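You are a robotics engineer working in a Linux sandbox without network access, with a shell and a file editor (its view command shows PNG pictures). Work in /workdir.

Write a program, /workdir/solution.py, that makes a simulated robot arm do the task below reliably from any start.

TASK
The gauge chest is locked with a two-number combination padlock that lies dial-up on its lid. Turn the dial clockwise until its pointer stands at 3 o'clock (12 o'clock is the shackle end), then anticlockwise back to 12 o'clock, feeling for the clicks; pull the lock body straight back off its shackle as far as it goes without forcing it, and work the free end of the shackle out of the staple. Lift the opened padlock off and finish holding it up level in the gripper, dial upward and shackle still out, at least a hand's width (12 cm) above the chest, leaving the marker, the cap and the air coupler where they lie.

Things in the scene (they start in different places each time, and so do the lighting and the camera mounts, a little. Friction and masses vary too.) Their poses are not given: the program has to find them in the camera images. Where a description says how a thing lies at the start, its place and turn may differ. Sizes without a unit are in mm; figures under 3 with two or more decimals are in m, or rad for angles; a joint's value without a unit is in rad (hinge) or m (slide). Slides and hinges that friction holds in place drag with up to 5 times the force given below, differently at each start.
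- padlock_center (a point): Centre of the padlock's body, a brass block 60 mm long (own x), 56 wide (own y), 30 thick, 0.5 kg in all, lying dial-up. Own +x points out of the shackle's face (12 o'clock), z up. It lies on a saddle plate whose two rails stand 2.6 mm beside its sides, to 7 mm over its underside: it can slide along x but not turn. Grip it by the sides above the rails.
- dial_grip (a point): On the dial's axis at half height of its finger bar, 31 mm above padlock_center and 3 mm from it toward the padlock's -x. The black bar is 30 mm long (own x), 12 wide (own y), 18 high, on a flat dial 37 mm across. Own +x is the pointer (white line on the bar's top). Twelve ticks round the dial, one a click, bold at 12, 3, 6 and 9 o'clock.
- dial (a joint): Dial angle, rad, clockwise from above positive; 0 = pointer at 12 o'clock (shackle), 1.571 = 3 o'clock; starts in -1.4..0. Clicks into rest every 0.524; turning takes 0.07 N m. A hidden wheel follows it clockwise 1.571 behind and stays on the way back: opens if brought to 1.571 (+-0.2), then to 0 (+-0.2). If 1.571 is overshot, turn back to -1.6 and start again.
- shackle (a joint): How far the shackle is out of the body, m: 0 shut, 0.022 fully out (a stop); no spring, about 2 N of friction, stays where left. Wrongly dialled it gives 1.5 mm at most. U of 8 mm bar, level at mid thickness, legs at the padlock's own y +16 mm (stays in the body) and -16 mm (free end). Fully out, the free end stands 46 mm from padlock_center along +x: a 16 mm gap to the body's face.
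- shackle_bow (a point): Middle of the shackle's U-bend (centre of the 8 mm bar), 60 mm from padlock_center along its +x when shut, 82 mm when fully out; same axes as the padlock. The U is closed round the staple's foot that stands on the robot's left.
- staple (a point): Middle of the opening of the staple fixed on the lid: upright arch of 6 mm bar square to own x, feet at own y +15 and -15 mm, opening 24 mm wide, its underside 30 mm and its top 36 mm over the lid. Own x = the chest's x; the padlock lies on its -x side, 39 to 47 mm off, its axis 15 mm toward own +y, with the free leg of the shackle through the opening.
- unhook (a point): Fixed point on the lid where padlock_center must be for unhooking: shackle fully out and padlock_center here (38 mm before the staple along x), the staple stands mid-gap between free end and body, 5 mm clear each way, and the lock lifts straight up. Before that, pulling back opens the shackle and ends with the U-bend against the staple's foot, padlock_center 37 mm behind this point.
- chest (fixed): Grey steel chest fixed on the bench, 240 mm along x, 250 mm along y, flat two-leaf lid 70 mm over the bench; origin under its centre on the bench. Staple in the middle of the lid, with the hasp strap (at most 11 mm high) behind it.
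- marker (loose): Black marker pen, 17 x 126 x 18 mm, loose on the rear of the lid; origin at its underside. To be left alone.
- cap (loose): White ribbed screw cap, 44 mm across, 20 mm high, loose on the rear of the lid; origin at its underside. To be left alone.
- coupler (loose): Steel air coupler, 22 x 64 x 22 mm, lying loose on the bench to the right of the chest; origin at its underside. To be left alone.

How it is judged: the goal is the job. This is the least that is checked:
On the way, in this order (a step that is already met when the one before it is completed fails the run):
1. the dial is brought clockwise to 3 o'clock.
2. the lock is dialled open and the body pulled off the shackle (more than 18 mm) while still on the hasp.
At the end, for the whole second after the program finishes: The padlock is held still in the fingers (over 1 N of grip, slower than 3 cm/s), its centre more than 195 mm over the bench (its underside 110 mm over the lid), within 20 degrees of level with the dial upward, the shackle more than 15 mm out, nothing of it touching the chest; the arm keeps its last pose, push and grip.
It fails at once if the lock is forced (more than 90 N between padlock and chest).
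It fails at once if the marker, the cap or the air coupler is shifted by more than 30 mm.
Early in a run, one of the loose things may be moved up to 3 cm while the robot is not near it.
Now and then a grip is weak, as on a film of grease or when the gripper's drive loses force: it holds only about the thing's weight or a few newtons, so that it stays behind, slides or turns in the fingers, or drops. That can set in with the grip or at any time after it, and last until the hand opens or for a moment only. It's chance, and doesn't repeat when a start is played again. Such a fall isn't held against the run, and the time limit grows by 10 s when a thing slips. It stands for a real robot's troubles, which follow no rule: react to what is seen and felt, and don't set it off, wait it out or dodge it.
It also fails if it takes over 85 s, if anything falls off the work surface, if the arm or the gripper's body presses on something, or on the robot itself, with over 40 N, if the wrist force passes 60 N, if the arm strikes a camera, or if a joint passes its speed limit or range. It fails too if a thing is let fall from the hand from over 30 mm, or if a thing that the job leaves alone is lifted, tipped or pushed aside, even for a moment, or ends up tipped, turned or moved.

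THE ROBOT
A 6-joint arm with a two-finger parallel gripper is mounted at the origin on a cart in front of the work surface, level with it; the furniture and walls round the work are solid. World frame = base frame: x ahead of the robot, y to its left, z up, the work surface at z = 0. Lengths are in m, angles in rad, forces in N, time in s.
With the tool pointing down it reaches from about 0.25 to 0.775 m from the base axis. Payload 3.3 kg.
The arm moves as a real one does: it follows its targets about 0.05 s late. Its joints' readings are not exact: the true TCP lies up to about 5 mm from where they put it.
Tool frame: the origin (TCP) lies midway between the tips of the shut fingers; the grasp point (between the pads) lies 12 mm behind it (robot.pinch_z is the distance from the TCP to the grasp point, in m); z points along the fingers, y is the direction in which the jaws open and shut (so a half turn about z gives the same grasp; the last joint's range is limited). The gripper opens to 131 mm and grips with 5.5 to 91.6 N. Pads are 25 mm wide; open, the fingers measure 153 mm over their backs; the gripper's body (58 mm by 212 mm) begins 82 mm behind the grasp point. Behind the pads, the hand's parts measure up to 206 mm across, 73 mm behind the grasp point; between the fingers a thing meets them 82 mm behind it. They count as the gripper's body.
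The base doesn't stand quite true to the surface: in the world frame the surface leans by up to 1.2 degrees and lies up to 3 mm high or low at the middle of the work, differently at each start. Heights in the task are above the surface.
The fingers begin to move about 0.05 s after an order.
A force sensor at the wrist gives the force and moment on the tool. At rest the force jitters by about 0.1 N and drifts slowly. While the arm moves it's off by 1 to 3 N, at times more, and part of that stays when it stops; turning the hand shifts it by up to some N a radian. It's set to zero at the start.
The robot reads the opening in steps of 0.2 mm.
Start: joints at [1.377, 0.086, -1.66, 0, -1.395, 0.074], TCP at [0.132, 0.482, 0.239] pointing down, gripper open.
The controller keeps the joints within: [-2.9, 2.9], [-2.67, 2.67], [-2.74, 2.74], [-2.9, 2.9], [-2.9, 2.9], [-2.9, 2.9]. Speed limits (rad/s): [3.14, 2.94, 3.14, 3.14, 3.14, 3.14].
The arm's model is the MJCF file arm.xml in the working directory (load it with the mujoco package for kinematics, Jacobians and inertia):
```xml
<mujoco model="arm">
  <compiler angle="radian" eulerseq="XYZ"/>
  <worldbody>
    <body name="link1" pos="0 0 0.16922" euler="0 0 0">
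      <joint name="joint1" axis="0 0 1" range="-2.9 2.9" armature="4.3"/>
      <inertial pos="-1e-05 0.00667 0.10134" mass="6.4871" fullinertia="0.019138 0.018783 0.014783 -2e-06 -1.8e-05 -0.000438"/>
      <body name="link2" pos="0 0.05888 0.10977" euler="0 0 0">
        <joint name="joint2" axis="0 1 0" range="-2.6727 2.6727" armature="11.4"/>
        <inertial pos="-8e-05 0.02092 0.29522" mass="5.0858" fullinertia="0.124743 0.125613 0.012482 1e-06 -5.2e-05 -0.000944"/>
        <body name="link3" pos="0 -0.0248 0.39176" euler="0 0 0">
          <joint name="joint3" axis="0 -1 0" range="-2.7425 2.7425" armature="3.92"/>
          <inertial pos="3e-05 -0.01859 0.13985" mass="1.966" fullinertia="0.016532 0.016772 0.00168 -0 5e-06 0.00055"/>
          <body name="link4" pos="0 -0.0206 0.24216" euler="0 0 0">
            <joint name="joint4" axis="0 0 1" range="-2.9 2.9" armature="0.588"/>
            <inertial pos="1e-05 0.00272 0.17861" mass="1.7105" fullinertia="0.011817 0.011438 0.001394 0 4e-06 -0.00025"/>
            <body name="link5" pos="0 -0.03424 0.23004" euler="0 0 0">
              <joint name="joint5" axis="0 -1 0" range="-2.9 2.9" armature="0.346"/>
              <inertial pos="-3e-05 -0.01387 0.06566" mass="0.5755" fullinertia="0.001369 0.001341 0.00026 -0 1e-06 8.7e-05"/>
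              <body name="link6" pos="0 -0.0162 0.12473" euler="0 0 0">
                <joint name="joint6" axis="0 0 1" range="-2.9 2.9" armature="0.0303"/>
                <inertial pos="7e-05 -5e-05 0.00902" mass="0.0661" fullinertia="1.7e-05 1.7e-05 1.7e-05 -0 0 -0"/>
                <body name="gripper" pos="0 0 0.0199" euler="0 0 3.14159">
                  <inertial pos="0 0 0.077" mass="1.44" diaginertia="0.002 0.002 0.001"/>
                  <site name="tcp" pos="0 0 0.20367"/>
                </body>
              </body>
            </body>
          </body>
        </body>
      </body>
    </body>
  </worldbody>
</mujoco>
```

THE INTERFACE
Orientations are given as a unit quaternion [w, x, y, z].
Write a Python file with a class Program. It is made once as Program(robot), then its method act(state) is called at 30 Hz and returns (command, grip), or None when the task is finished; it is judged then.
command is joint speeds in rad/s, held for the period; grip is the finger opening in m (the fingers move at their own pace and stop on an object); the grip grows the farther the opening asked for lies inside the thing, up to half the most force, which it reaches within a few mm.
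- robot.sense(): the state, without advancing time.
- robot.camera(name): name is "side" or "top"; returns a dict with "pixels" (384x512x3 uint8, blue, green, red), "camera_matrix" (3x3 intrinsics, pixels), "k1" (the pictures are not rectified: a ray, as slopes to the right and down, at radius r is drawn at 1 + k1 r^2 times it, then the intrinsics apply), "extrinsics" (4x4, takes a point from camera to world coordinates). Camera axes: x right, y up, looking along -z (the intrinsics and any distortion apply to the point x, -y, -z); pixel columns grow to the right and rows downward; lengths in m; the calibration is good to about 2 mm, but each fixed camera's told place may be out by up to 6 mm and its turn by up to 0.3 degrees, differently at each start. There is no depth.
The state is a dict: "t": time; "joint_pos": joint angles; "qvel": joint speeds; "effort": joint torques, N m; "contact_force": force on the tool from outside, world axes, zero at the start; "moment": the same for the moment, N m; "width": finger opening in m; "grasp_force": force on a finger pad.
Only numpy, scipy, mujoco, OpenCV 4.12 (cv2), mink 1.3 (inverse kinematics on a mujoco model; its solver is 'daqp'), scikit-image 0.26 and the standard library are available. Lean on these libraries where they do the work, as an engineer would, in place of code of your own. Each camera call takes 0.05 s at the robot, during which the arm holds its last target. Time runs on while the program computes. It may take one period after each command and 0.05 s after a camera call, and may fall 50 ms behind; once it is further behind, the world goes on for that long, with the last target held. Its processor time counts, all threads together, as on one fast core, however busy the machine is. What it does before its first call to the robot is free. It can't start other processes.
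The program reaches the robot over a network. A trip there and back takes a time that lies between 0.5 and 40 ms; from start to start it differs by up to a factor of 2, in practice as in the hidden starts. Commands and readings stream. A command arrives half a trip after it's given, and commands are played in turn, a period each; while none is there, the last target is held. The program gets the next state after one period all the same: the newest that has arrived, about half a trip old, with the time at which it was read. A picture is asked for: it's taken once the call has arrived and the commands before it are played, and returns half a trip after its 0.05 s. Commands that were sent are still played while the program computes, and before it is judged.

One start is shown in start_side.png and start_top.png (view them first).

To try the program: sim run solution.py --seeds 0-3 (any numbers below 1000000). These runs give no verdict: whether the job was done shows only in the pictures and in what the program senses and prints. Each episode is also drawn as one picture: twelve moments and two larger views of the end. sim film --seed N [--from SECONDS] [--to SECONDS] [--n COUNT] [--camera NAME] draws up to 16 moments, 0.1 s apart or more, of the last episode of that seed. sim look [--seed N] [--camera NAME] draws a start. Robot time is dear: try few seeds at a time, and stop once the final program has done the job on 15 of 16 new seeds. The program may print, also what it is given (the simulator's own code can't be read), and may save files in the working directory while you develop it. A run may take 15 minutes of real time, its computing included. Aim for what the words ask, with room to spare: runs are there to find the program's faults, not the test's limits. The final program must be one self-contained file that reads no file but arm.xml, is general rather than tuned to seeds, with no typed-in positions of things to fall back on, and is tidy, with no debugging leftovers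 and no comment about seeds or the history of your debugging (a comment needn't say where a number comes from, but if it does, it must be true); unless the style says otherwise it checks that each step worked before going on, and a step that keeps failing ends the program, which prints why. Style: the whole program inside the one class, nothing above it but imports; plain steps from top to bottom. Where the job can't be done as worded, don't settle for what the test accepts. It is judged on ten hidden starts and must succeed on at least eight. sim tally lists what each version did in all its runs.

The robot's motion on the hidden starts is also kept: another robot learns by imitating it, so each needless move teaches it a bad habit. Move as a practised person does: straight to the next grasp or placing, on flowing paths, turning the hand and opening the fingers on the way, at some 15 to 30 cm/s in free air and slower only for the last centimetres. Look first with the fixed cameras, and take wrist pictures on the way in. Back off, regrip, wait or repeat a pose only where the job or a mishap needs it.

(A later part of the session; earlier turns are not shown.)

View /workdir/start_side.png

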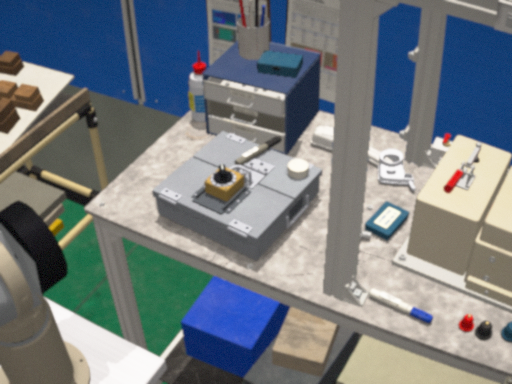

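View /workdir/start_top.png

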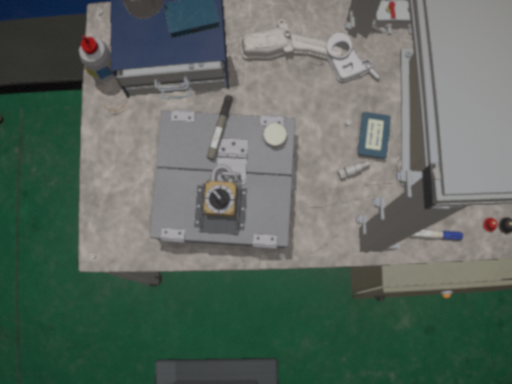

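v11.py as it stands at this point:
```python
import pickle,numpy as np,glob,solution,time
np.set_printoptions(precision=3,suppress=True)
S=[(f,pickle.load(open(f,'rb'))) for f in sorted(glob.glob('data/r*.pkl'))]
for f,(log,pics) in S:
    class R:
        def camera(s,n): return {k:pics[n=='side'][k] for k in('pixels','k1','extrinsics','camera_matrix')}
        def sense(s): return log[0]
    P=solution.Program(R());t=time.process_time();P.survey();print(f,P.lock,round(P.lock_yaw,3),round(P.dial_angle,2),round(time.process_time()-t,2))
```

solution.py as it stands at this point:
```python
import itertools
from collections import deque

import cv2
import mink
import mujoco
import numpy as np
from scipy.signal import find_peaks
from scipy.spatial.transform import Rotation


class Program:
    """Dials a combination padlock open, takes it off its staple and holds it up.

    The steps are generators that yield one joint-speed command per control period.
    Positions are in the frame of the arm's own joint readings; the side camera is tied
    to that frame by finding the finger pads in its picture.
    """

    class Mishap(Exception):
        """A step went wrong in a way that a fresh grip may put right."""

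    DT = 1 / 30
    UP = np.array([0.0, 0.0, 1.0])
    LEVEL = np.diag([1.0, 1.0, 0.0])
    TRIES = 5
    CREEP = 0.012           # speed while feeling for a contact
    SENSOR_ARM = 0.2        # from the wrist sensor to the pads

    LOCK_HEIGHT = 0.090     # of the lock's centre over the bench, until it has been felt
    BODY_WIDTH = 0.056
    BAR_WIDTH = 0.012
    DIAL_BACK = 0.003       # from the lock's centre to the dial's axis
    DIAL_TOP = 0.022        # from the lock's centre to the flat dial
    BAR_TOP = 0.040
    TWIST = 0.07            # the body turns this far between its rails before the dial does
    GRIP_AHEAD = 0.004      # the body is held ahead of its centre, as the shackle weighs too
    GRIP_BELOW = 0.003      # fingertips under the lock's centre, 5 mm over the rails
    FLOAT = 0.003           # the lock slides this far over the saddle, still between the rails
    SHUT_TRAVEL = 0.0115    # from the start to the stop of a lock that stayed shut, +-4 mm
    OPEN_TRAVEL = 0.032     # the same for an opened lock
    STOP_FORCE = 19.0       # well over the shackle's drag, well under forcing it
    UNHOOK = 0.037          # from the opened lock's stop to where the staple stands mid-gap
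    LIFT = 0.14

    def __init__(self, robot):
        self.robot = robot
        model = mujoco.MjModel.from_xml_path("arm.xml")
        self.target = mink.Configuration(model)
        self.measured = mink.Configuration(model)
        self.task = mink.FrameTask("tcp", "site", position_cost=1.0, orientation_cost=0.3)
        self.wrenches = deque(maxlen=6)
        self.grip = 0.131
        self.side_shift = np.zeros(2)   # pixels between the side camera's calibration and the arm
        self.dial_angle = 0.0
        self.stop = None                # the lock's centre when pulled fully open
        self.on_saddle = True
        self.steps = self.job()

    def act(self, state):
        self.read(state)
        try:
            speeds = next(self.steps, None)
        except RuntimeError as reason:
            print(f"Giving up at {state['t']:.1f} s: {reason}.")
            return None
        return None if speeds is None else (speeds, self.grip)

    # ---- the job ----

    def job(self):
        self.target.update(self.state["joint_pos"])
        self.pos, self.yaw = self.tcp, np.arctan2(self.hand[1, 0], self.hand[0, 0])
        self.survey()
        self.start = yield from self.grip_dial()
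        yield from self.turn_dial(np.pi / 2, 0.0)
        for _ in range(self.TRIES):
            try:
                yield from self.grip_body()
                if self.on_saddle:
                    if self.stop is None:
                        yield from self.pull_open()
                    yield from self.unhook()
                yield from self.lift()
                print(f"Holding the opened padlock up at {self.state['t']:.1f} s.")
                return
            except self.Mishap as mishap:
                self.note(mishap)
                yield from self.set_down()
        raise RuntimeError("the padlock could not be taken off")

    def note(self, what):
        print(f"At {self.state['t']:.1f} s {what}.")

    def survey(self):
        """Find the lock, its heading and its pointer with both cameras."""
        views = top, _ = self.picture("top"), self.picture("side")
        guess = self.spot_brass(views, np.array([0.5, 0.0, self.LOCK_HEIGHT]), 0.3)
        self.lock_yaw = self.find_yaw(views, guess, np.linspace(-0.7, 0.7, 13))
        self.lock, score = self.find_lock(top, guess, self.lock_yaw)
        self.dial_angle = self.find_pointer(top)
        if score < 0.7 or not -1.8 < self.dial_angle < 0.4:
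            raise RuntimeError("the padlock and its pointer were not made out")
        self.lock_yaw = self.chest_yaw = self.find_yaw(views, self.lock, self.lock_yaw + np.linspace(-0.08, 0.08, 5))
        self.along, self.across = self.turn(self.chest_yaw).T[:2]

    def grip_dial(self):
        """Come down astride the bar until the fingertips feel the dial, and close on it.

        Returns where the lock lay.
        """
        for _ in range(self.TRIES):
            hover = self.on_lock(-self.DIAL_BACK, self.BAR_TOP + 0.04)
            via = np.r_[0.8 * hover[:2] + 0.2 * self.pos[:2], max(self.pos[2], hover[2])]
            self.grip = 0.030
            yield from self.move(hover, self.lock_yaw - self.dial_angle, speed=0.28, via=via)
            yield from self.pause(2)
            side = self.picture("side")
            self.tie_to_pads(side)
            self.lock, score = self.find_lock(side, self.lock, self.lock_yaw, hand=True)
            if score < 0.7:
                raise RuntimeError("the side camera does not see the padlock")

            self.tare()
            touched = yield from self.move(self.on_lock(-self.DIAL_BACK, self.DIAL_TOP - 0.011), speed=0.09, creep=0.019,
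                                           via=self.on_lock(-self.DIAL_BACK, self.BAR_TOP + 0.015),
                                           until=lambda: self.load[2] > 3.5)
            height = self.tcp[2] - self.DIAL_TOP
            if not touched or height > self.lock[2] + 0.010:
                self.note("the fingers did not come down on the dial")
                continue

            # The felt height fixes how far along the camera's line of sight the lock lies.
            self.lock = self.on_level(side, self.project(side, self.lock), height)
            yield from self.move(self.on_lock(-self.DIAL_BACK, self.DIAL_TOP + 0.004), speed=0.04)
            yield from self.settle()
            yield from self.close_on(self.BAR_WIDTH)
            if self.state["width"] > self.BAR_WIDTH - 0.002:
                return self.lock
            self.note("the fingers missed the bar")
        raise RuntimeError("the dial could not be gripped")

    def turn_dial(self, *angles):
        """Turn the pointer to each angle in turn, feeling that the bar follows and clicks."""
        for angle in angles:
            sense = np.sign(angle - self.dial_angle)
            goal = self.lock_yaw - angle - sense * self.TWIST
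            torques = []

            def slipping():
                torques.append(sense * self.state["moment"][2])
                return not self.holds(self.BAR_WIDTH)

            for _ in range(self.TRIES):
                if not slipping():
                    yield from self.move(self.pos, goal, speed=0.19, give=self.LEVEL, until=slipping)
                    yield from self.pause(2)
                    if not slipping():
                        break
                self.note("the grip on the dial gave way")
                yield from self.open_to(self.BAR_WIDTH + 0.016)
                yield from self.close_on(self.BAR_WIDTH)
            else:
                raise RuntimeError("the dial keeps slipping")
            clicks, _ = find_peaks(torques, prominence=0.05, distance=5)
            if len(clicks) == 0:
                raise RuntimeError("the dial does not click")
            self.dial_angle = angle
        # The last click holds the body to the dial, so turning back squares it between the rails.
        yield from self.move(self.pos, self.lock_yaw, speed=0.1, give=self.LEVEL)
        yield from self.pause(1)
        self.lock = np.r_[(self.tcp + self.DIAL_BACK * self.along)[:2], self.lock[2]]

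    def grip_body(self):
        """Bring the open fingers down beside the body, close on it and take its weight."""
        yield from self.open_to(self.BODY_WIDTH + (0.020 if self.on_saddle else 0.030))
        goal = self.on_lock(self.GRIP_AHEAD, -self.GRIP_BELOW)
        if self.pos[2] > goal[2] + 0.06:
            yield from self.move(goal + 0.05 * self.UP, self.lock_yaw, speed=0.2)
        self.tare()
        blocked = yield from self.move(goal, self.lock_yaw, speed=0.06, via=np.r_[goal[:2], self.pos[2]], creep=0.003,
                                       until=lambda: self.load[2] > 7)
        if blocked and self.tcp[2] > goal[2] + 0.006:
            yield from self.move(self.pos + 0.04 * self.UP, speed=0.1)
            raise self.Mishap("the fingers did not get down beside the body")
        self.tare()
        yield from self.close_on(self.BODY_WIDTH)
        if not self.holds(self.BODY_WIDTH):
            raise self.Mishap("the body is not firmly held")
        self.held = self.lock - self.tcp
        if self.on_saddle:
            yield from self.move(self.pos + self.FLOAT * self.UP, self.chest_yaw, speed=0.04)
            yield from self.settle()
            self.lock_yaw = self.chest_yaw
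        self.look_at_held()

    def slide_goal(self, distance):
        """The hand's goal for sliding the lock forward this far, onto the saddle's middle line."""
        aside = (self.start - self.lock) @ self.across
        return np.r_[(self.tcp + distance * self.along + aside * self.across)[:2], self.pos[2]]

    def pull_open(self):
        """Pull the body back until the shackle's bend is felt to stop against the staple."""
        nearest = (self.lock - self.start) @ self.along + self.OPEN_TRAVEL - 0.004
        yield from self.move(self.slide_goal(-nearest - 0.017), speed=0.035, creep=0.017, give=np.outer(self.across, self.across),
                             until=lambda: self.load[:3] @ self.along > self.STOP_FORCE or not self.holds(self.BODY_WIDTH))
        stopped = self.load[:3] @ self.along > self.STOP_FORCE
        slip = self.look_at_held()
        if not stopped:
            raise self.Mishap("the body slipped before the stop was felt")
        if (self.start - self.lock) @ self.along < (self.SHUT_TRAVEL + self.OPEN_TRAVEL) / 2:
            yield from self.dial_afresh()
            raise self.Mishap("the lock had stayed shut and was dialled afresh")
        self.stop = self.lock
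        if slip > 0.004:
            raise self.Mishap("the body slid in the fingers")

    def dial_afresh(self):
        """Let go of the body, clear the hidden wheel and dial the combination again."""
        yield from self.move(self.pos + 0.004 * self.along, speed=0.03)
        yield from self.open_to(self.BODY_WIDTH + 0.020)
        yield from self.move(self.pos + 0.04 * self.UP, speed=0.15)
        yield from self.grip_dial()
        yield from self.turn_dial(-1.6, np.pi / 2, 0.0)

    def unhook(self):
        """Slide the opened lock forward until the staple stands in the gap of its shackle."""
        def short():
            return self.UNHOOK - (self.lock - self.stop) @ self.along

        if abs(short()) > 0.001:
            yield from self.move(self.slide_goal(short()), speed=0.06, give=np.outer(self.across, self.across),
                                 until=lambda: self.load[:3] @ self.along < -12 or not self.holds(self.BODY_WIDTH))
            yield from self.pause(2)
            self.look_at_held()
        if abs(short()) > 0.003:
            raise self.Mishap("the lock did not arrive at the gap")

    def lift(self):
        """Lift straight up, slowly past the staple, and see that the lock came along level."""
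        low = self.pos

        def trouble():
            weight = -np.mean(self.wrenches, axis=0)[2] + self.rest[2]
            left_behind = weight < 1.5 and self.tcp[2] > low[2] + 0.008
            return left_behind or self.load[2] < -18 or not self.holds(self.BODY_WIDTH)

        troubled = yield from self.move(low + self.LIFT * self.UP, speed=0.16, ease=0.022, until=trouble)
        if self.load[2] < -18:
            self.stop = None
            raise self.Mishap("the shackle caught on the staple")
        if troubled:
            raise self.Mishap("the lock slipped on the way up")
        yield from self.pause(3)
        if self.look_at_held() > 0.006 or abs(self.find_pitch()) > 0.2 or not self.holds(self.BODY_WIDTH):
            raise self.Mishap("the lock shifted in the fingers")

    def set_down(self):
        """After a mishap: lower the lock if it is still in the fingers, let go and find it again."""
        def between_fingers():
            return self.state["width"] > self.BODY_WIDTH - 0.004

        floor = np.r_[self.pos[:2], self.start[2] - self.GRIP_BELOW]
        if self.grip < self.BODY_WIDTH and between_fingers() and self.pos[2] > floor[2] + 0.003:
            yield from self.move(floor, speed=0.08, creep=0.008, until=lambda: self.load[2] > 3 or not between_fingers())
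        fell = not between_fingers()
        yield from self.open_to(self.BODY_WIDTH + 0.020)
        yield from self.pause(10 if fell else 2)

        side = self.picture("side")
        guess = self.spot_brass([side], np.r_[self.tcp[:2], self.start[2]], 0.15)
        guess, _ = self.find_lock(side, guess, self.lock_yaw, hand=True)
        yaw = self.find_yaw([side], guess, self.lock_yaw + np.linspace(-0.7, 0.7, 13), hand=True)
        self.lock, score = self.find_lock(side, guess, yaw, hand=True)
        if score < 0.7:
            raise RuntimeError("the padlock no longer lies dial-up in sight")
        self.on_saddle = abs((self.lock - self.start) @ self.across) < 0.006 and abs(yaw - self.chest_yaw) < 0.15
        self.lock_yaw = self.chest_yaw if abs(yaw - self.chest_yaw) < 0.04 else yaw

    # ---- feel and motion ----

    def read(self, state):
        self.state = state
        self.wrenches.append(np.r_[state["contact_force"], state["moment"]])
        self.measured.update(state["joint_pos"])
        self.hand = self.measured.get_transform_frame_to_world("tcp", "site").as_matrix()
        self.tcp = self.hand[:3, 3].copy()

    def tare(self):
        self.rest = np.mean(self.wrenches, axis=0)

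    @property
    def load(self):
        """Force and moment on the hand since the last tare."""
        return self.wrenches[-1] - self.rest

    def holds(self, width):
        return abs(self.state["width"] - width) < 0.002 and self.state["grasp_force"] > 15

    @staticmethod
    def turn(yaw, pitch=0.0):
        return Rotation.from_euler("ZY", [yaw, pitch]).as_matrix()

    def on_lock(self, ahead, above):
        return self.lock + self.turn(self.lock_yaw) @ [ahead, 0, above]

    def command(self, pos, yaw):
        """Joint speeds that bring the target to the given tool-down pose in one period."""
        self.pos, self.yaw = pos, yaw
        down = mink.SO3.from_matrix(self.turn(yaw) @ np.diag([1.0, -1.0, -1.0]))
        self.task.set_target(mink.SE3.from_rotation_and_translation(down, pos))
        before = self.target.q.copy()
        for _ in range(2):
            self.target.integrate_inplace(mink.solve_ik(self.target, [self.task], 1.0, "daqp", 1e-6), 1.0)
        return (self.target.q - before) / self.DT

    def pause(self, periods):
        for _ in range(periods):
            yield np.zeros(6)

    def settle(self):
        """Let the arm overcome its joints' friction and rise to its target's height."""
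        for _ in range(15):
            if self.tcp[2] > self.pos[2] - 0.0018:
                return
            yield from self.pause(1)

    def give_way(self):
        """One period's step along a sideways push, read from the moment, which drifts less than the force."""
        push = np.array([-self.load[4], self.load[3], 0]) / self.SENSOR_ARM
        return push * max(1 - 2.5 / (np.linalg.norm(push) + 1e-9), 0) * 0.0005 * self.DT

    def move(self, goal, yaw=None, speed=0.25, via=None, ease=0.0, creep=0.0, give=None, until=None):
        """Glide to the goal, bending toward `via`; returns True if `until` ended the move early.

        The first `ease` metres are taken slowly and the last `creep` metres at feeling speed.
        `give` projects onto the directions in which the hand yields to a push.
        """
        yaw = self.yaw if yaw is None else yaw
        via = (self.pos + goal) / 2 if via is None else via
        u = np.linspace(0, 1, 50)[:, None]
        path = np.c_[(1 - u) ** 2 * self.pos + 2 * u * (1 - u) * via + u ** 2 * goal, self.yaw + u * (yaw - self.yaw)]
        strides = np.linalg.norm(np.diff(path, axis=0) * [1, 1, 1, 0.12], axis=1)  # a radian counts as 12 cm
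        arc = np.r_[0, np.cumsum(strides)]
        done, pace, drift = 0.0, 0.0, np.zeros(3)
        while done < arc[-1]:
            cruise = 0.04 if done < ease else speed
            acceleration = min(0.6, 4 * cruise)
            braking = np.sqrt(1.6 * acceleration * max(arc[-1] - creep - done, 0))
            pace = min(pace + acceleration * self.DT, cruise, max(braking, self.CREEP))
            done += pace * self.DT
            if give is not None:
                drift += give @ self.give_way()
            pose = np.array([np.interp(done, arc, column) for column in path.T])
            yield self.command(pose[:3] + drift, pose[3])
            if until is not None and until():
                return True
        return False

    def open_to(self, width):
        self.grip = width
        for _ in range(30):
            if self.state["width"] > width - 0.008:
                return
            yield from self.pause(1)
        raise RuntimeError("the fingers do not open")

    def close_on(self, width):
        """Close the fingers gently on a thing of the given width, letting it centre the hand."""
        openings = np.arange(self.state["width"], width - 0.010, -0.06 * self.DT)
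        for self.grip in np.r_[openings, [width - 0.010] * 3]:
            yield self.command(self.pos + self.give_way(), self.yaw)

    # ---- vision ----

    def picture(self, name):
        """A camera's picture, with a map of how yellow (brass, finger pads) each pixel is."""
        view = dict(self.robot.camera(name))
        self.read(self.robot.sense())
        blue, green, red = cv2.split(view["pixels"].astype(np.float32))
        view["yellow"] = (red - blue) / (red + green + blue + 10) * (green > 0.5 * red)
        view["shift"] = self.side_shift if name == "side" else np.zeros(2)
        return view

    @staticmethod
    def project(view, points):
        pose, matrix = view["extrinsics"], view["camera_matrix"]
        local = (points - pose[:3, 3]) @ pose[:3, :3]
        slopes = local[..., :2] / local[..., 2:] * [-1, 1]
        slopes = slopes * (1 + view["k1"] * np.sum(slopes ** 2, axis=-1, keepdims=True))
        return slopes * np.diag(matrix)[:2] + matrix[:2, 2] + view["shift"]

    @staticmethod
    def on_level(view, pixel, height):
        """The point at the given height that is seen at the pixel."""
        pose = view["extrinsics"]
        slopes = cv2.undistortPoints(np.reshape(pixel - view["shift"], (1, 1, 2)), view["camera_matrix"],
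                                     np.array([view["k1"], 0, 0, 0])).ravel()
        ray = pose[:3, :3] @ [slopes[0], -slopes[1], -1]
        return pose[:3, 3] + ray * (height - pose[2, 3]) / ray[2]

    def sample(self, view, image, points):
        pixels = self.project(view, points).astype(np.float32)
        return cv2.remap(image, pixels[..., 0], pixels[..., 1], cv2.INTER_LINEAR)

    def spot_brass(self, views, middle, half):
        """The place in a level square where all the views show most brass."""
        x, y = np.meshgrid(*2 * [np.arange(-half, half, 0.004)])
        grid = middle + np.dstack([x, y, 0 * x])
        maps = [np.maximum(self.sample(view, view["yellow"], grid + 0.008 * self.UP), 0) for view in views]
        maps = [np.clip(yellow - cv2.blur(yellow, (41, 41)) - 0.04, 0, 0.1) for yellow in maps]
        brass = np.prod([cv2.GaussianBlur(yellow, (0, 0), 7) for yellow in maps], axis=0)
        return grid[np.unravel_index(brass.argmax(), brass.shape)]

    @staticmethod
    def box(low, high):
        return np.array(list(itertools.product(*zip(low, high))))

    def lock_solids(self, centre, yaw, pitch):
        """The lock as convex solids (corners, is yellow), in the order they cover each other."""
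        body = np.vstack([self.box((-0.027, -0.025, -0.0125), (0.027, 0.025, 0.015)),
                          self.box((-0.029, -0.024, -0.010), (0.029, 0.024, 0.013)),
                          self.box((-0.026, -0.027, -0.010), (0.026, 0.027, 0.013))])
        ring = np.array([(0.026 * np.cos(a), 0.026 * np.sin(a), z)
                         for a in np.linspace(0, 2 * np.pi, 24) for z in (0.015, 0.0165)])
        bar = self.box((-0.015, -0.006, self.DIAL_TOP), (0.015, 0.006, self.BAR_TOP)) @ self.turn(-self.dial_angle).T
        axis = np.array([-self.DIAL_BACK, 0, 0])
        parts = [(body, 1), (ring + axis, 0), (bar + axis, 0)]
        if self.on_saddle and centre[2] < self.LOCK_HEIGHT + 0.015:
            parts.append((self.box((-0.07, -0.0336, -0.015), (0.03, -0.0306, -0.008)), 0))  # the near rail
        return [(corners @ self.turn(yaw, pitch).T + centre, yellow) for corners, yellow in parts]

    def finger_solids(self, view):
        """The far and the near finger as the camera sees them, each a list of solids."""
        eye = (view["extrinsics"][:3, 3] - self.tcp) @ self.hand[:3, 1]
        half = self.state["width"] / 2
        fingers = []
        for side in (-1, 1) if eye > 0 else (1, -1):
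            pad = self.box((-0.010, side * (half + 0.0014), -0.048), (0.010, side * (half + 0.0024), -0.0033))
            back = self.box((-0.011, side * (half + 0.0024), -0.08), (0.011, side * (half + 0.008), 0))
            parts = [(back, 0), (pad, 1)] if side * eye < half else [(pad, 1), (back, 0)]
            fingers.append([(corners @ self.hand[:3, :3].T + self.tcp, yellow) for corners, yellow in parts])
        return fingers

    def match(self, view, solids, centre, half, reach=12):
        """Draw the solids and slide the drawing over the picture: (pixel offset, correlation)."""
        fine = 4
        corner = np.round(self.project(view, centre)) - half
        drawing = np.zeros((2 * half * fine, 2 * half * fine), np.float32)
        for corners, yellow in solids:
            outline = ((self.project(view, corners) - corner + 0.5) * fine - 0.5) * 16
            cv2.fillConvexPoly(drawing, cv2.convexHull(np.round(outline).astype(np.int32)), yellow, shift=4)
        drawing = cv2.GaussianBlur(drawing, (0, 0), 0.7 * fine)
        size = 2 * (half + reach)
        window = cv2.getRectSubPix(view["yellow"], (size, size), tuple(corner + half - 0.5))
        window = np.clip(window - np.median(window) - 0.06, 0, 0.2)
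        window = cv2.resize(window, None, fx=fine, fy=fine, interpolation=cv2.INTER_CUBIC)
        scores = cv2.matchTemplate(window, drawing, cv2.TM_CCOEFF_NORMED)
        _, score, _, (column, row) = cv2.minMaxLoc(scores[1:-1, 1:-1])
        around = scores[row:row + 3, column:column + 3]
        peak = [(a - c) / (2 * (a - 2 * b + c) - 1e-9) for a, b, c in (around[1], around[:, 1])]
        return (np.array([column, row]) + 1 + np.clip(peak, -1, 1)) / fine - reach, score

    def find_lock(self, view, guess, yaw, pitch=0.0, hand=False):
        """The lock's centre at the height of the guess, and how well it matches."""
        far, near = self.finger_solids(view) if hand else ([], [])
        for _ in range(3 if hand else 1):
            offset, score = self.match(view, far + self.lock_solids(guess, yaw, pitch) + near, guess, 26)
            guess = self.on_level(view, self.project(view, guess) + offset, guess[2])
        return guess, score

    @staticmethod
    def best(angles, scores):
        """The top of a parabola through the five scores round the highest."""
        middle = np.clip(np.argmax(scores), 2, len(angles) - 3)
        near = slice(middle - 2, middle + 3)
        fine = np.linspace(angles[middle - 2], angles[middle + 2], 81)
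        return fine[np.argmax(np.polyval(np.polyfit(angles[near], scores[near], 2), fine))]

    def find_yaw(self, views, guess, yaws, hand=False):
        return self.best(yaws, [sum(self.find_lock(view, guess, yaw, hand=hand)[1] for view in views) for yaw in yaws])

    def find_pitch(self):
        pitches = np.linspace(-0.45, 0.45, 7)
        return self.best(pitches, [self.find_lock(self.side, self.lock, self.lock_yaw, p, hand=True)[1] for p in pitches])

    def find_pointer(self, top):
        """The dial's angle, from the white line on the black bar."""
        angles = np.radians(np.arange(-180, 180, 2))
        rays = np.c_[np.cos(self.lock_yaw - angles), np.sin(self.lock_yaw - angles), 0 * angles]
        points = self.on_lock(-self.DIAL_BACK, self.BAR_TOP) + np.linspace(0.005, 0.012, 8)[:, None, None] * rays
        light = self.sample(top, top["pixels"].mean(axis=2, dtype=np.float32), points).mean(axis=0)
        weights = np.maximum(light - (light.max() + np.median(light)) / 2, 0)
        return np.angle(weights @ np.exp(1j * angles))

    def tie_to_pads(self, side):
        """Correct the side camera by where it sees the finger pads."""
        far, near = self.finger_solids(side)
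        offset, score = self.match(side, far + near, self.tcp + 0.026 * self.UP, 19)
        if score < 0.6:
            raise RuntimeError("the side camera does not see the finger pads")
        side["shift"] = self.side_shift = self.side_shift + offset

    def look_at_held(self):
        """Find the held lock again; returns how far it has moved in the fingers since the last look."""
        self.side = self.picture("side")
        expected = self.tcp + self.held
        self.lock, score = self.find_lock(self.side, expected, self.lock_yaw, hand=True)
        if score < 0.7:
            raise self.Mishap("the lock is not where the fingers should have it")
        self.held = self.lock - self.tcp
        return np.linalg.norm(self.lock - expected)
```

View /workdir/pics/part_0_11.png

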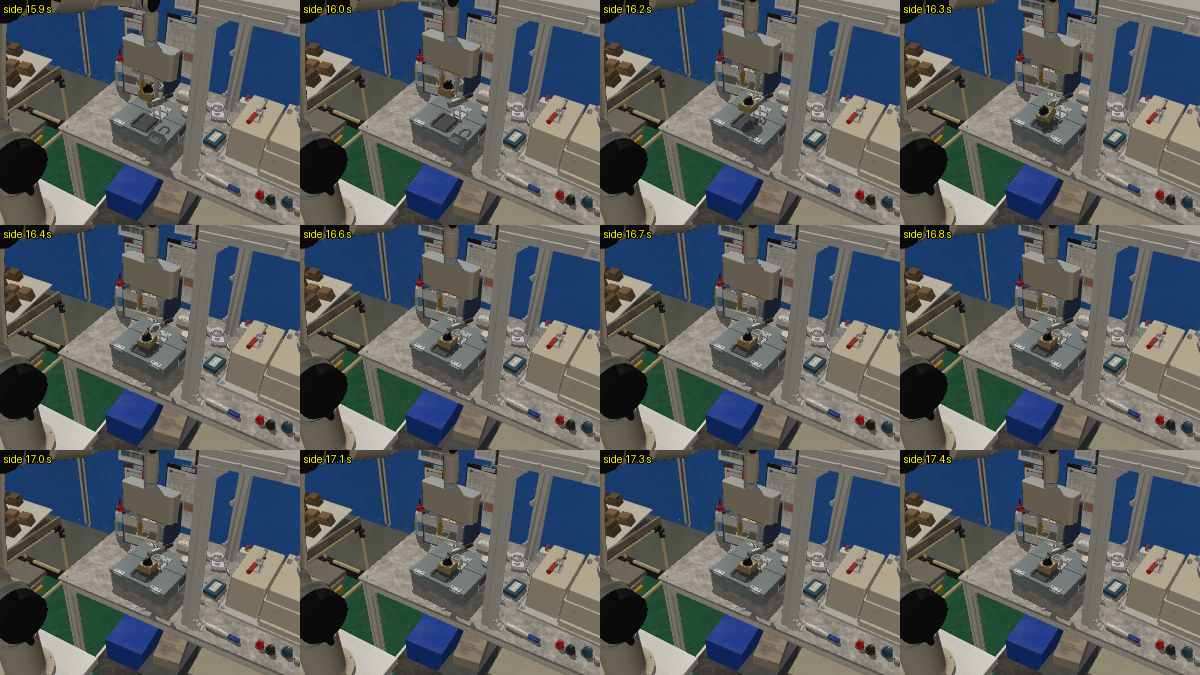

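```bash
cd /workdir; cp solution.py v2_solution.bak; python - <<'E'
s=open('solution.py').read()
def rep(a,b):
    global s
    assert s.count(a)==1,a
    s=s.replace(a,b)
def between(a,b,new):
    global s
    i=s.index(a);j=s.index(b,i) if b else len(s);s=s[:i]+new+s[j:]

between('    def survey(self):','    def grip_dial','''    def survey(self):
        """Find the lock, its heading and its pointer with both cameras."""
        views = top, _ = self.picture("top"), self.picture("side")
        guess, _ = self.find_lock(top, self.spot_brass(views), 0.0, reach=24)
        self.lock_yaw = self.chest_yaw = self.find_yaw(views, guess, 0.0)
        self.along, self.across = self.turn(self.chest_yaw).T[:2]
        self.lock, score = self.find_lock(top, guess, self.lock_yaw)
        self.dial_angle = self.find_pointer(top)
        if score < 0.7 or not -1.8 < self.dial_angle < 0.4:
            raise RuntimeError("the padlock and its pointer were not made out")

''')
rep('''            self.lock, score = self.find_lock(side, self.lock, self.lock_yaw, hand=True)
            if score < 0.7:
                raise RuntimeError("the side camera does not see the padlock")''','''            self.lock, score = self.find_lock(side, self.lock, self.lock_yaw)
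            if score < 0.7:
                raise RuntimeError("the side camera does not see the padlock")''')
rep('''        self.on_saddle = True
''','''        self.opened = False
        self.on_saddle = True
''')
rep('''                if self.on_saddle:
                    if self.stop is None:
                        yield from self.pull_open()
                    yield from self.unhook()
''','''                if self.on_saddle and self.stop is None:
                    yield from self.pull_open()
                if self.on_saddle:
                    yield from self.unhook()
''')
between('    def pull_open(self):','    def dial_afresh','''    def pull_open(self):
        """Pull the body back until the shackle's bend is felt to stop against the staple."""
        def stopped():
            return self.load[:3] @ self.along > self.STOP_FORCE

        nearest = (self.lock - self.start) @ self.along + self.OPEN_TRAVEL - 0.004
        ended_early = yield from self.move(self.slide_goal(-nearest - 0.017), speed=0.035, creep=0.017,
                                           give=np.outer(self.across, self.across),
                                           until=lambda: stopped() or not self.carries())
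        at_stop = stopped()
        slip = self.look_at_held()
        if self.opened and not ended_early and slip < 0.004:
            self.on_saddle = False  # it had fallen clear of the staple
            return
        if not at_stop:
            raise self.Mishap("the body slipped before the stop was felt")
        if not self.opened and (self.start - self.lock) @ self.along < (self.SHUT_TRAVEL + self.OPEN_TRAVEL) / 2:
            yield from self.dial_afresh()
            raise self.Mishap("the lock had stayed shut and was dialled afresh")
        self.opened, self.stop = True, self.lock
        if slip > 0.004:
            raise self.Mishap("the body slid in the fingers")

''')
rep("until=lambda: self.load[:3] @ self.along < -12 or not self.holds(self.BODY_WIDTH))","until=lambda: self.load[:3] @ self.along < -12 or not self.carries())")
between('    def lift(self):','    # ---- feel and motion','''    def lift(self):
        """Lift straight up, slowly past the staple, and see that the lock came along level."""
        def caught():
            return self.load[2] < -18

        low = self.pos
        ended_early = yield from self.move(low + self.LIFT * self.UP, speed=0.16, ease=0.022,
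                                           until=lambda: caught() or self.tcp[2] > low[2] + 0.008 and not self.carries())
        if caught():
            self.stop = None
            raise self.Mishap("the shackle caught on the staple")
        if ended_early:
            raise self.Mishap("the lock slipped on the way up")
        yield from self.pause(3)
        slip, pitch = self.look_at_held(), self.find_pitch()
        yield from self.pause(1)
        if slip > 0.006 or abs(pitch) > 0.2 or not self.carries():
            raise self.Mishap("the lock shifted in the fingers")

    def set_down(self):
        """After a mishap: lower the lock if it is still in the fingers, let go and find it again."""
        def between_fingers():
            return self.state["width"] > self.BODY_WIDTH - 0.004

        floor = np.r_[self.pos[:2], self.start[2] - self.GRIP_BELOW]
        if self.grip < self.BODY_WIDTH and self.pos[2] > floor[2] + 0.015:
            yield from self.pause(3)
            if between_fingers():
                yield from self.move(floor, speed=0.08, creep=0.010, until=lambda: self.load[2] > 3 or not between_fingers())
            if not between_fingers():
                self.stop = None  # a fall may have knocked the shackle in
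                self.grip = self.BODY_WIDTH + 0.030
                yield from self.pause(20)
        yield from self.open_to(max(self.grip, self.BODY_WIDTH + 0.020))
        yield from self.pause(3)

        side = self.picture("side")
        guess, _ = self.find_lock(side, np.r_[self.tcp[:2], self.start[2]], self.lock_yaw, reach=45)
        yaw = self.find_yaw([side], guess, self.lock_yaw)
        self.lock, score = self.find_lock(side, guess, yaw)
        if score < 0.7:
            raise RuntimeError("the padlock no longer lies dial-up in sight")
        between_rails = abs((self.lock - self.start) @ self.across) < 0.005 and abs(yaw - self.chest_yaw) < 0.15
        self.on_saddle = between_rails or not self.opened
        self.lock_yaw = self.chest_yaw if abs(yaw - self.chest_yaw) < 0.05 else yaw

''')
rep('''    @staticmethod
    def turn(''','''    def carries(self):
        """Whether the body is held and its weight hangs on the hand."""
        return self.holds(self.BODY_WIDTH) and np.mean(self.wrenches, axis=0)[2] - self.rest[2] < -2.2

    @staticmethod
    def turn(''')
rep("    LIFT = 0.14","    LIFT = 0.13")
rep('''        view["yellow"] = (red - blue) / (red + green + blue + 10) * (green > 0.5 * red)
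''','''        view["orange"] = (red - blue) / 400
        view["yellow"] = (red - blue) / (red + green + blue + 10) * (green > 0.5 * red)
''')
rep('''"""A camera's picture, with a map of how yellow (brass, finger pads) each pixel is."""''','''"""A camera's picture with two colour maps: one keeps thin pads true, one ignores shadows on brass."""''')
between('    def spot_brass','        maps = [np.max','''    def spot_brass(self, views):
        """The place within the arm's reach where all the views show most brass at the lock's height."""
        x, y = np.meshgrid(np.arange(0.25, 0.78, 0.004), np.arange(-0.35, 0.35, 0.004))
        grid = np.dstack([x, y, np.full_like(x, self.LOCK_HEIGHT)])
''')
between('    def finger_solids','    @staticmethod\n    def best','''    def on_hand(self, low, high):
        return self.box(low, high) @ self.hand[:3, :3].T + self.tcp

    def pad_solids(self, view):
        """The orange pads and the fingers behind them, in the order they cover each other."""
        eye = (view["extrinsics"][:3, 3] - self.tcp) @ self.hand[:3, 1]
        half = self.state["width"] / 2
        solids = []
        for side in (-1, 1) if eye > 0 else (1, -1):
            pad = self.on_hand((-0.010, side * (half + 0.0007), -0.048), (0.010, side * (half + 0.0020), -0.003))
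            back = self.on_hand((-0.010, side * (half + 0.0020), -0.08), (0.010, side * (half + 0.008), 0))
            solids += [(back, 0), (pad, 1)] if side * eye < half else [(pad, 1), (back, 0)]
        return solids

    def hand_solids(self):
        """The fingers and the gripper's body, drawn a little large."""
        half = self.state["width"] / 2
        fingers = [self.on_hand((-0.014, side * (half - 0.002), -0.09), (0.014, side * (half + 0.013), 0.002))
                   for side in (-1, 1)]
        return [(corners, 1) for corners in fingers + [self.on_hand((-0.032, -0.11, -0.2), (0.032, 0.11, -0.082))]]

    def draw(self, view, solids, middle, half):
        """The solids as seen in a square of the picture round a pixel, at FINE times its resolution."""
        drawing = np.zeros((2 * half * self.FINE,) * 2, np.float32)
        for corners, value in solids:
            outline = ((self.project(view, corners) - middle + half + 0.5) * self.FINE - 0.5) * 16
            cv2.fillConvexPoly(drawing, cv2.convexHull(np.round(outline).astype(np.int32)), value, shift=4)
        return drawing

    def match(self, view, colour, solids, centre, half, reach, hidden=()):
        """Slide a drawing of the solids over a colour map, leaving out what is hidden.

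        Returns the best offset in pixels and its correlation.
        """
        middle = np.round(self.project(view, centre))
        drawing = cv2.GaussianBlur(self.draw(view, solids, middle, half), (0, 0), 0.7 * self.FINE)
        visible = 1 - self.draw(view, hidden, middle, half + reach)
        window = cv2.getRectSubPix(view[colour], (2 * (half + reach),) * 2, tuple(middle - 0.5))
        window = cv2.resize(window, None, fx=self.FINE, fy=self.FINE, interpolation=cv2.INTER_CUBIC)
        background = np.median(window[::8, ::8][visible[::8, ::8] > 0])
        window = np.clip(window - background - 0.06, 0, 0.2) * visible + 0.001
        share = cv2.matchTemplate(visible, drawing ** 2, cv2.TM_CCORR) / np.sum(drawing ** 2)
        scores = cv2.matchTemplate(window, drawing, cv2.TM_CCORR_NORMED) / np.sqrt(np.maximum(share, 0.4))
        _, score, _, (column, row) = cv2.minMaxLoc(scores[1:-1, 1:-1])
        around = scores[row:row + 3, column:column + 3]
        peak = [(a - c) / (2 * (a - 2 * b + c) - 1e-9) for a, b, c in (around[1], around[:, 1])]
        return (np.array([column, row]) + 1 + np.clip(peak, -1, 1)) / self.FINE - reach, score

    def find_lock(self, view, guess, yaw, pitch=0.0, reach=12):
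        """The lock's centre at the height of the guess, and how well it matches."""
        offset, score = self.match(view, "yellow", self.lock_solids(guess, yaw, pitch), guess, 26, reach, self.hand_solids())
        return self.on_level(view, self.project(view, guess) + offset, guess[2]), score

''')
between('    @staticmethod\n    def best','    def find_pointer','''    def find_yaw(self, views, guess, about):
        """The lock's heading within an eighth of a turn of the given one."""
        def score(yaw):
            return sum(self.find_lock(view, guess, yaw)[1] for view in views)

        rough = max(about + np.linspace(-0.72, 0.72, 9), key=score)
        return self.summit(score, rough + np.linspace(-0.14, 0.14, 7))

    def find_pitch(self):
        """How far the held lock is tipped about the jaws' axis in the last picture of it."""
        return self.summit(lambda pitch: self.find_lock(self.side, self.lock, self.lock_yaw, pitch)[1],
                           np.linspace(-0.45, 0.45, 7))

    @staticmethod
    def summit(score, angles):
        """The angle of the best score, from a smooth curve through the scores at the given angles."""
        curve = np.polynomial.Polynomial.fit(angles, [score(angle) for angle in angles], 4)
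        fine, values = curve.linspace(200)
        return fine[np.argmax(values)]

''')
rep('''        far, near = self.finger_solids(side)
        offset, score = self.match(side, far + near, self.tcp + 0.026 * self.UP, 19)
''','''        offset, score = self.match(side, "orange", self.pad_solids(side), self.tcp + 0.026 * self.UP, 19, 12)
''')
rep("self.find_lock(self.side, expected, self.lock_yaw, hand=True)","self.find_lock(self.side, expected, self.lock_yaw)")
rep('''    TRIES = 5
''','''    TRIES = 5
    FINE = 4                # pictures are matched at this many steps to a pixel
''')
open('solution.py','w').write(s)
E
cat > v15.py <<'E'
import pickle,numpy as np,glob,solution,time
np.set_printoptions(precision=1,suppress=True,linewidth=200)
for f in sorted(glob.glob('data/r*.pkl')):
    log,pics=pickle.load(open(f,'rb'))
    class R:
        i=-1
        def camera(s,n): s.i+=1; return {k:pics[s.i][k] for k in('pixels','k1','extrinsics','camera_matrix')}
        def sense(s): return min(log,key=lambda l:abs(l['t']-pics[s.i]['t']))
    r=R();P=solution.Program(r);t=time.process_time();P.survey();print(f,P.lock*1e3,round(P.lock_yaw,3),round(P.dial_angle,2),'cpu',round(time.process_time()-t,2),end=' ')
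    if len(pics)<4 or '839' in f: print();continue
    def pic():
        v=P.picture('side');P.hand=pics[r.i]['hand'];P.tcp=P.hand[:3,3].copy();P.state=dict(P.state,width=pics[r.i]['w']);return v
    v=pic();o,sc=P.match(v,'orange',P.pad_solids(v),P.tcp+[0,0,.026],19,12);P.tie_to_pads(v);print('hover yaw %.2f'%np.arctan2(P.hand[1,0],P.hand[0,0]),'pads',round(sc,2),P.side_shift-pics[2]['shift'])
    P.dial_angle=0;Rm=P.turn(P.chest_yaw);out=[]
    for i in range(3,min(len(pics),8)):
        if '16638' in f and i>4:break
        v=pic();g=P.tcp+[0,0,.0026]
        if P.state['width']>.06:
            g[2]=pics[3]['hand'][2,3]+.0014;g,_=P.find_lock(v,g,P.lock_yaw,reach=45);y=P.find_yaw([v],g,P.lock_yaw);l,sc=P.find_lock(v,g,y);out.append(f'OPEN {((l-P.tcp)@Rm)[:2]*1e3} {sc:.2f} dyaw {y-P.lock_yaw:.2f}')
        else:
            l,sc=P.find_lock(v,g-.004*P.along,P.lock_yaw);P.lock=l;P.side=v;out.append(f'{((l-P.tcp)@Rm)[:2]*1e3} {sc:.2f} p{P.find_pitch():.2f}')
    print('      ',' | '.join(out))
E
python v15.py
```

```text
data/r16638.pkl [ 556.1 -149.    90. ] 0.13 -0.46 cpu 0.67 hover yaw 0.59 pads 0.93 [0.1 0.3]
       [-4.2 -0.3] 0.99 p0.03 | [-4.6 -0.6] 0.99 p0.04
data/r18536.pkl [ 531.1 -117.9   90. ] -0.175 -0.48 cpu 0.7 hover yaw 0.30 pads 0.92 [-0.2 -0.1]
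       [-5.7 -0.5] 1.00 p0.05 | [-5.8 -0.9] 0.99 p0.06 | [-5.4 -0.6] 0.99 p0.07 | [-3.9 -1.1] 0.99 p-0.05
data/r23032.pkl [513.6 -92.6  90. ] 0.155 -0.44 cpu 0.68 hover yaw 0.60 pads 0.9 [0.  0.4]
       [-3.5 -0.3] 0.98 p0.04 | [-3.4 -0.2] 0.98 p0.03 | [-3.4 -0.2] 0.99 p0.04 | OPEN [-4.3  1.7] 0.98 dyaw 0.05 | [-3.6  0.2] 0.98 p0.04
data/r4644.pkl [ 511.4 -122.4   90. ] 0.134 0.03 cpu 0.66 hover yaw 0.10 pads 0.97 [-0.2 -0.5]
       [-6.5 -1.2] 0.98 p0.04 | [-6.5 -1.2] 0.99 p0.05 | [-6.2 -1.1] 0.98 p0.05 | [-4.3 -0.8] 0.98 p-0.02
data/r62819.pkl [505.2  57.7  90. ] 0.013 -0.54 cpu 0.63 hover yaw 0.56 pads 0.92 [-0.2  0.1]
       [-3.7 -3.8] 1.00 p-0.03 | [23.1 -6.4] 0.99 p-0.07 | OPEN [29.1 -4.3] 1.00 dyaw 0.06
data/r66952.pkl [ 525.6 -119.3   90. ] -0.098 -0.03 cpu 0.62 hover yaw -0.07 pads 0.98 [-0.2 -0. ]
       [-5.4 -1.2] 0.99 p0.05 | [-5.2 -1.9] 0.99 p0.04 | [-4.4 -1.4] 0.99 p0.05 | OPEN [-2.8  9.4] 0.75 dyaw 0.27
data/r73845.pkl [503.5 -27.9  90. ] -0.219 -1.28 cpu 0.61 hover yaw 1.06 pads 0.95 [ 0.1 -0.3]
       [-6.5 -1. ] 1.00 p0.02 | [-6.8 -2. ] 0.99 p0.05 | [-6.1 -1.2] 1.00 p0.03 | [-4.7 -1.5] 0.99 p-0.09
data/r77268.pkl [487.3 -92.4  90. ] -0.119 -0.43 cpu 0.59 hover yaw 0.30 pads 0.94 [-0.2 -0.3]
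       [-6.8 -2.1] 1.00 p0.02 | [-7.2 -2.9] 0.99 p0.04 | [-6.5 -2. ] 1.00 p0.03 | [-4.3 -1.5] 0.99 p-0.10
data/r81448.pkl [503.4 -82.5  90. ] -0.141 -1.01 cpu 0.61 hover yaw 0.86 pads 0.96 [-0.1  0.3]
       [-5.  -0.2] 0.99 p0.04 | [-4.9 -0.3] 0.99 p0.02 | [-4.6  0.3] 0.99 p0.02 | OPEN [-5.9  1.3] 0.99 dyaw 0.06 | [-2.8  0.2] 0.99 p0.02
data/r839.pkl [ 498.6 -124.    90. ] 0.016 -0.98 cpu 0.72 
data/r85360.pkl [515.8 -62.5  90. ] -0.2 -0.02 cpu 0.62 hover yaw -0.19 pads 0.98 [-0.2 -0.1]
       [-5.4  0.3] 0.99 p0.02 | [19.  -3.4] 0.95 p0.14 | OPEN [22.3 -0.1] 1.00 dyaw -0.01 | [-1.9 -0.2] 0.99 p0.04 | OPEN [-6.  -0.8] 0.97 dyaw -0.15
data/r8576.pkl [515.1 -78.6  90. ] 0.158 -0.92 cpu 0.58 hover yaw 1.09 pads 0.98 [ 0.2 -0.1]
       [-7.5  0.9] 0.99 p0.04 | [24.4 -0.1] 1.00 p0.05 | OPEN [27.   0.3] 1.00 dyaw -0.03 | [-4.1  1.3] 0.99 p0.05 | [-4.3  1.3] 0.99 p0.06
data/r88548.pkl [520.7 -51.   90. ] -0.068 -0.44 cpu 0.47 hover yaw 0.37 pads 0.92 [-0.3  0.1]
       [-4.1 -1.5] 0.99 p0.02 | [-4.2 -2.2] 0.99 p0.08 | [-3.6 -1.1] 0.99 p0.04 | [-0.4 -5.5] 0.91 p-0.09
data/r93250.pkl [542.2 -20.7  90. ] 0.025 -0.94 cpu 0.45
```

```bash
cd /workdir; cat > v16.py <<'E'
import pickle,numpy as np,cv2,solution
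P=solution.Program(None);A=[];B=[]
for f in (88548,85360,8576,73845,77268):
    p=pickle.load(open(f'data/r{f}.pkl','rb'))[1][-1]
    u,v=P.project(p,p['hand'][:3,3]).astype(int)
    for L,src in((A,p['pixels']),(B,cv2.cvtColor(np.clip(p['yellow']*600+60,0,255).astype(np.uint8),8))):
        L.append(cv2.resize(src[v-38:v+38,u-38:u+38],None,fx=5,fy=5,interpolation=cv2.INTER_CUBIC))
cv2.imwrite('o2.png',np.vstack([np.hstack(A),np.hstack(B)]))
E
python v16.py
```

View /workdir/o2.png

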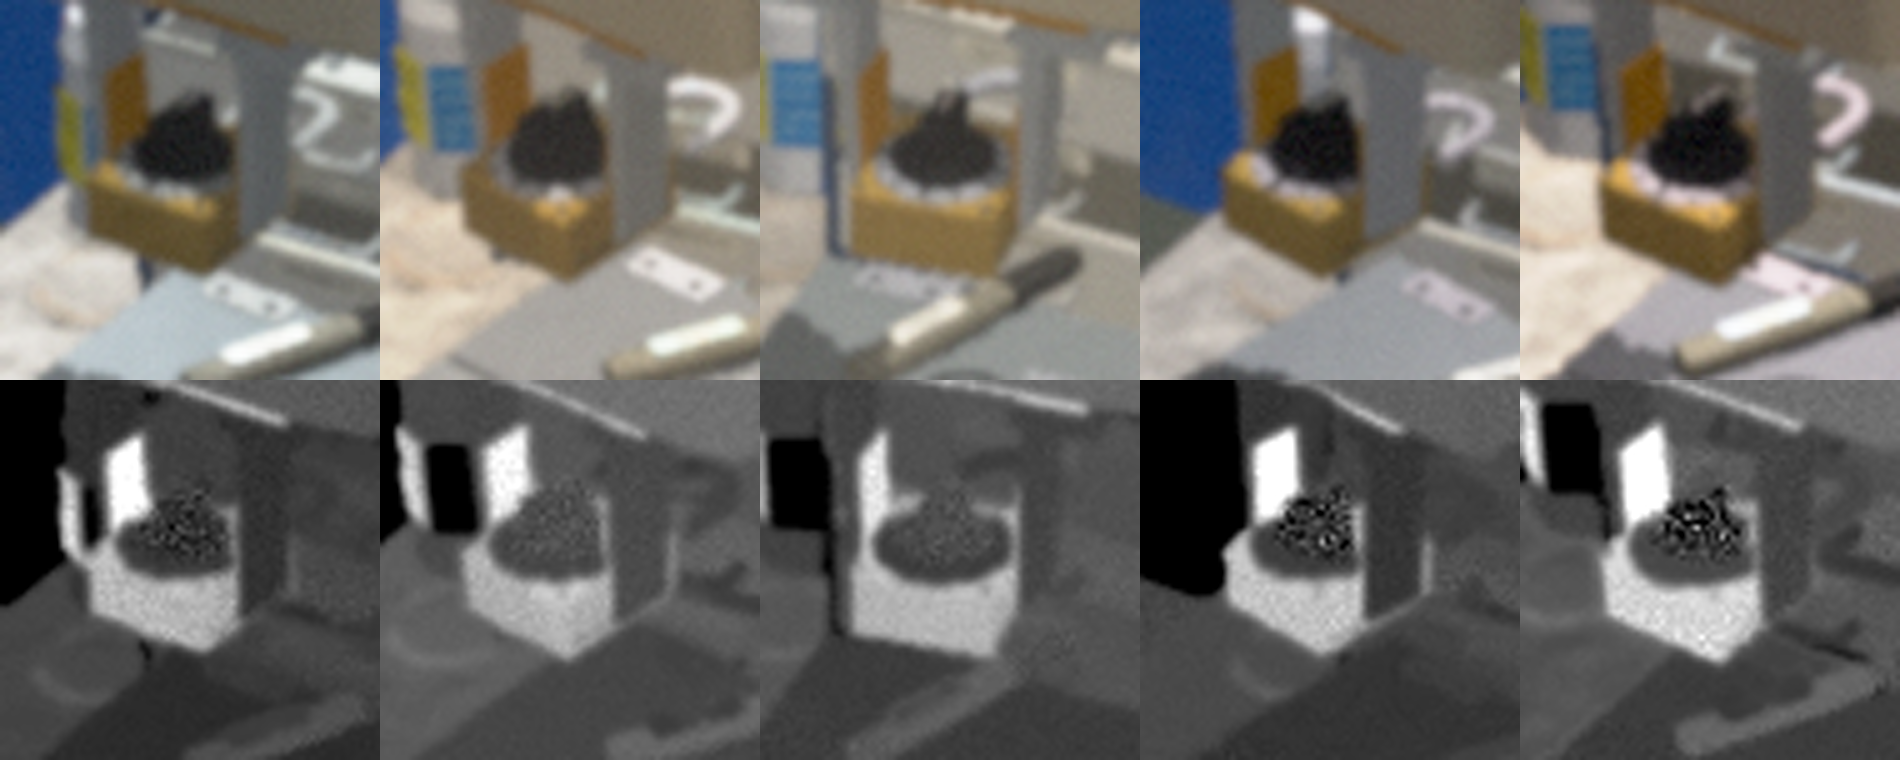

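```bash
cd /workdir; python - <<'E'
s=open('solution.py').read()
def rep(a,b):
    global s
    assert s.count(a)==1,a
    s=s.replace(a,b)
i=s.index("        background = np.median");j=s.index("        around = scores")
s=s[:i]+'''        background = max(np.median(window[::8, ::8][visible[::8, ::8] > 0]), -0.02)
        window = np.clip(window - float(background) - 0.06, 0, 0.2) * visible
        shown = np.maximum(cv2.matchTemplate(visible, drawing ** 2, cv2.TM_CCORR), 0.4 * np.sum(drawing ** 2))
        scores = cv2.matchTemplate(window, drawing, cv2.TM_CCORR) / np.sqrt(shown)
        _, score, _, (column, row) = cv2.minMaxLoc(scores[1:-1, 1:-1])
        score /= np.linalg.norm(window[row + 1:, column + 1:][:len(drawing), :len(drawing)]) + 1e-6
'''+s[j:]
rep("blue + 10)","blue + 25)")
rep("0.0007), -0.048), (0.010, side * (half + 0.0020), -0.003))","0.0007), -0.049), (0.010, side * (half + 0.0020), -0.004))")
rep('''        body = np.vstack([self.box((-0.027, -0.025, -0.0125), (0.027, 0.025, 0.015)),
                          self.box((-0.029, -0.024, -0.010), (0.029, 0.024, 0.013)),
                          self.box((-0.026, -0.027, -0.010), (0.026, 0.027, 0.013))])
''','''        seated = self.on_saddle and centre[2] < self.LOCK_HEIGHT + 0.015
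        bottom = -0.0125 if seated else -0.015  # on the dark saddle the lower edge does not show
        body = np.vstack([self.box((-0.027, -0.025, bottom), (0.027, 0.025, 0.015)),
                          self.box((-0.029, -0.024, bottom + 0.002), (0.029, 0.024, 0.013)),
                          self.box((-0.026, -0.027, bottom + 0.002), (0.026, 0.027, 0.013))])
''')
rep("        if self.on_saddle and centre[2] < self.LOCK_HEIGHT + 0.015:\n","        if seated:\n")
open('solution.py','w').write(s)
E
python v15.py
```

```text
data/r16638.pkl [ 556.1 -149.    90. ] 0.131 -0.46 cpu 0.61 hover yaw 0.59 pads 0.93 [0.1 0.7]
       [-3.   0.2] 0.99 p0.03 | [-3.4 -0. ] 0.99 p0.03
data/r18536.pkl [ 531.1 -117.9   90. ] -0.176 -0.48 cpu 0.56 hover yaw 0.30 pads 0.92 [-0.2  0.5]
       [-4.2  0.7] 0.99 p0.05 | [-4.5  0.3] 0.99 p0.05 | [-3.9  0.8] 0.99 p0.05 | [-0.8  1.3] 0.97 p-0.13
data/r23032.pkl [513.7 -92.6  90. ] 0.157 -0.44 cpu 0.42 hover yaw 0.60 pads 0.89 [0.1 0.7]
       [-2.4  0.2] 0.98 p0.03 | [-2.4  0.3] 0.98 p0.03 | [-2.4  0.3] 0.99 p0.03 | OPEN [-3.2  2.1] 0.98 dyaw 0.05 | [-2.6  0.7] 0.98 p0.03
data/r4644.pkl [ 511.4 -122.4   90. ] 0.134 0.03 cpu 0.53 hover yaw 0.10 pads 0.97 [-0.1 -0.3]
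       [-5.8 -0.8] 0.99 p0.03 | [-5.9 -0.9] 0.99 p0.03 | [-5.5 -0.7] 0.99 p0.03 | [-2.1  0.1] 0.95 p-0.07
data/r62819.pkl [505.2  57.8  90. ] 0.015 -0.54 cpu 0.43 hover yaw 0.56 pads 0.92 [-0.2  0.5]
       [-2.5 -2.8] 0.99 p-0.04 | [24.3 -5.3] 0.98 p-0.06 | OPEN [30.3 -3.4] 0.99 dyaw 0.06
data/r66952.pkl [ 525.6 -119.3   90. ] -0.098 -0.03 cpu 0.52 hover yaw -0.07 pads 0.98 [-0.2  0.2]
       [-4.7 -0.7] 0.99 p0.03 | [-4.4 -1.1] 0.99 p0.03 | [-3.7 -0.6] 0.99 p0.03 | OPEN [-2.  10.1] 0.74 dyaw 0.27
data/r73845.pkl [503.6 -27.9  90. ] -0.22 -1.29 cpu 0.55 hover yaw 1.06 pads 0.95 [ 0.1 -0.1]
       [-5.7 -0.3] 0.99 p0.02 | [-5.8 -1.3] 0.99 p0.05 | [-5.4 -0.4] 0.99 p0.02 | [-2.2  0.8] 0.97 p-0.15
data/r77268.pkl [487.4 -92.4  90. ] -0.117 -0.43 cpu 0.51 hover yaw 0.30 pads 0.94 [-0.1  0.1]
       [-5.7 -1.1] 0.99 p0.02 | [-5.9 -1.6] 0.99 p0.04 | [-5.4 -1. ] 0.99 p0.03 | [-1.5  0.7] 0.96 p-0.17
data/r81448.pkl [503.4 -82.4  90. ] -0.14 -1.01 cpu 0.63 hover yaw 0.86 pads 0.96 [-0.1  0.6]
       [-4.1  0.4] 0.99 p0.02 | [-3.9  0.2] 0.99 p0.00 | [-3.6  0.9] 0.99 p0.01 | OPEN [-5.1  1.9] 0.99 dyaw 0.05 | [-2.  1.] 0.99 p-0.00
data/r839.pkl [ 498.7 -123.9   90. ] 0.016 -0.99 cpu 0.44 
data/r85360.pkl [515.9 -62.4  90. ] -0.203 -0.02 cpu 0.54 hover yaw -0.19 pads 0.98 [-0.1  0.3]
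       [-4.2  1.4] 0.99 p0.01 | [20.1 -2.2] 0.91 p0.17 | OPEN [23.3  0.8] 0.99 dyaw -0.00 | [-0.7  0.9] 0.99 p0.03 | OPEN [-4.9  0. ] 0.96 dyaw -0.15
data/r8576.pkl [515.1 -78.6  90. ] 0.157 -0.92 cpu 0.64 hover yaw 1.09 pads 0.98 [ 0.2 -0. ]
       [-7.3  1. ] 0.99 p0.04 | [24.8  0.4] 0.99 p0.05 | OPEN [27.2  0.4] 0.99 dyaw -0.03 | [-3.8  1.4] 0.99 p0.05 | [-4.   1.4] 0.99 p0.05
data/r88548.pkl [520.8 -51.   90. ] -0.07 -0.44 cpu 0.68 hover yaw 0.37 pads 0.92 [-0.3  0.6]
       [-2.8 -0.5] 0.99 p0.01 | [-2.8 -1.1] 0.99 p0.07 | [-2.3  0. ] 0.99 p0.02 | [1.8 2. ] 0.87 p-0.18
data/r93250.pkl [542.3 -20.6  90. ] 0.023 -0.95 cpu 0.77
```

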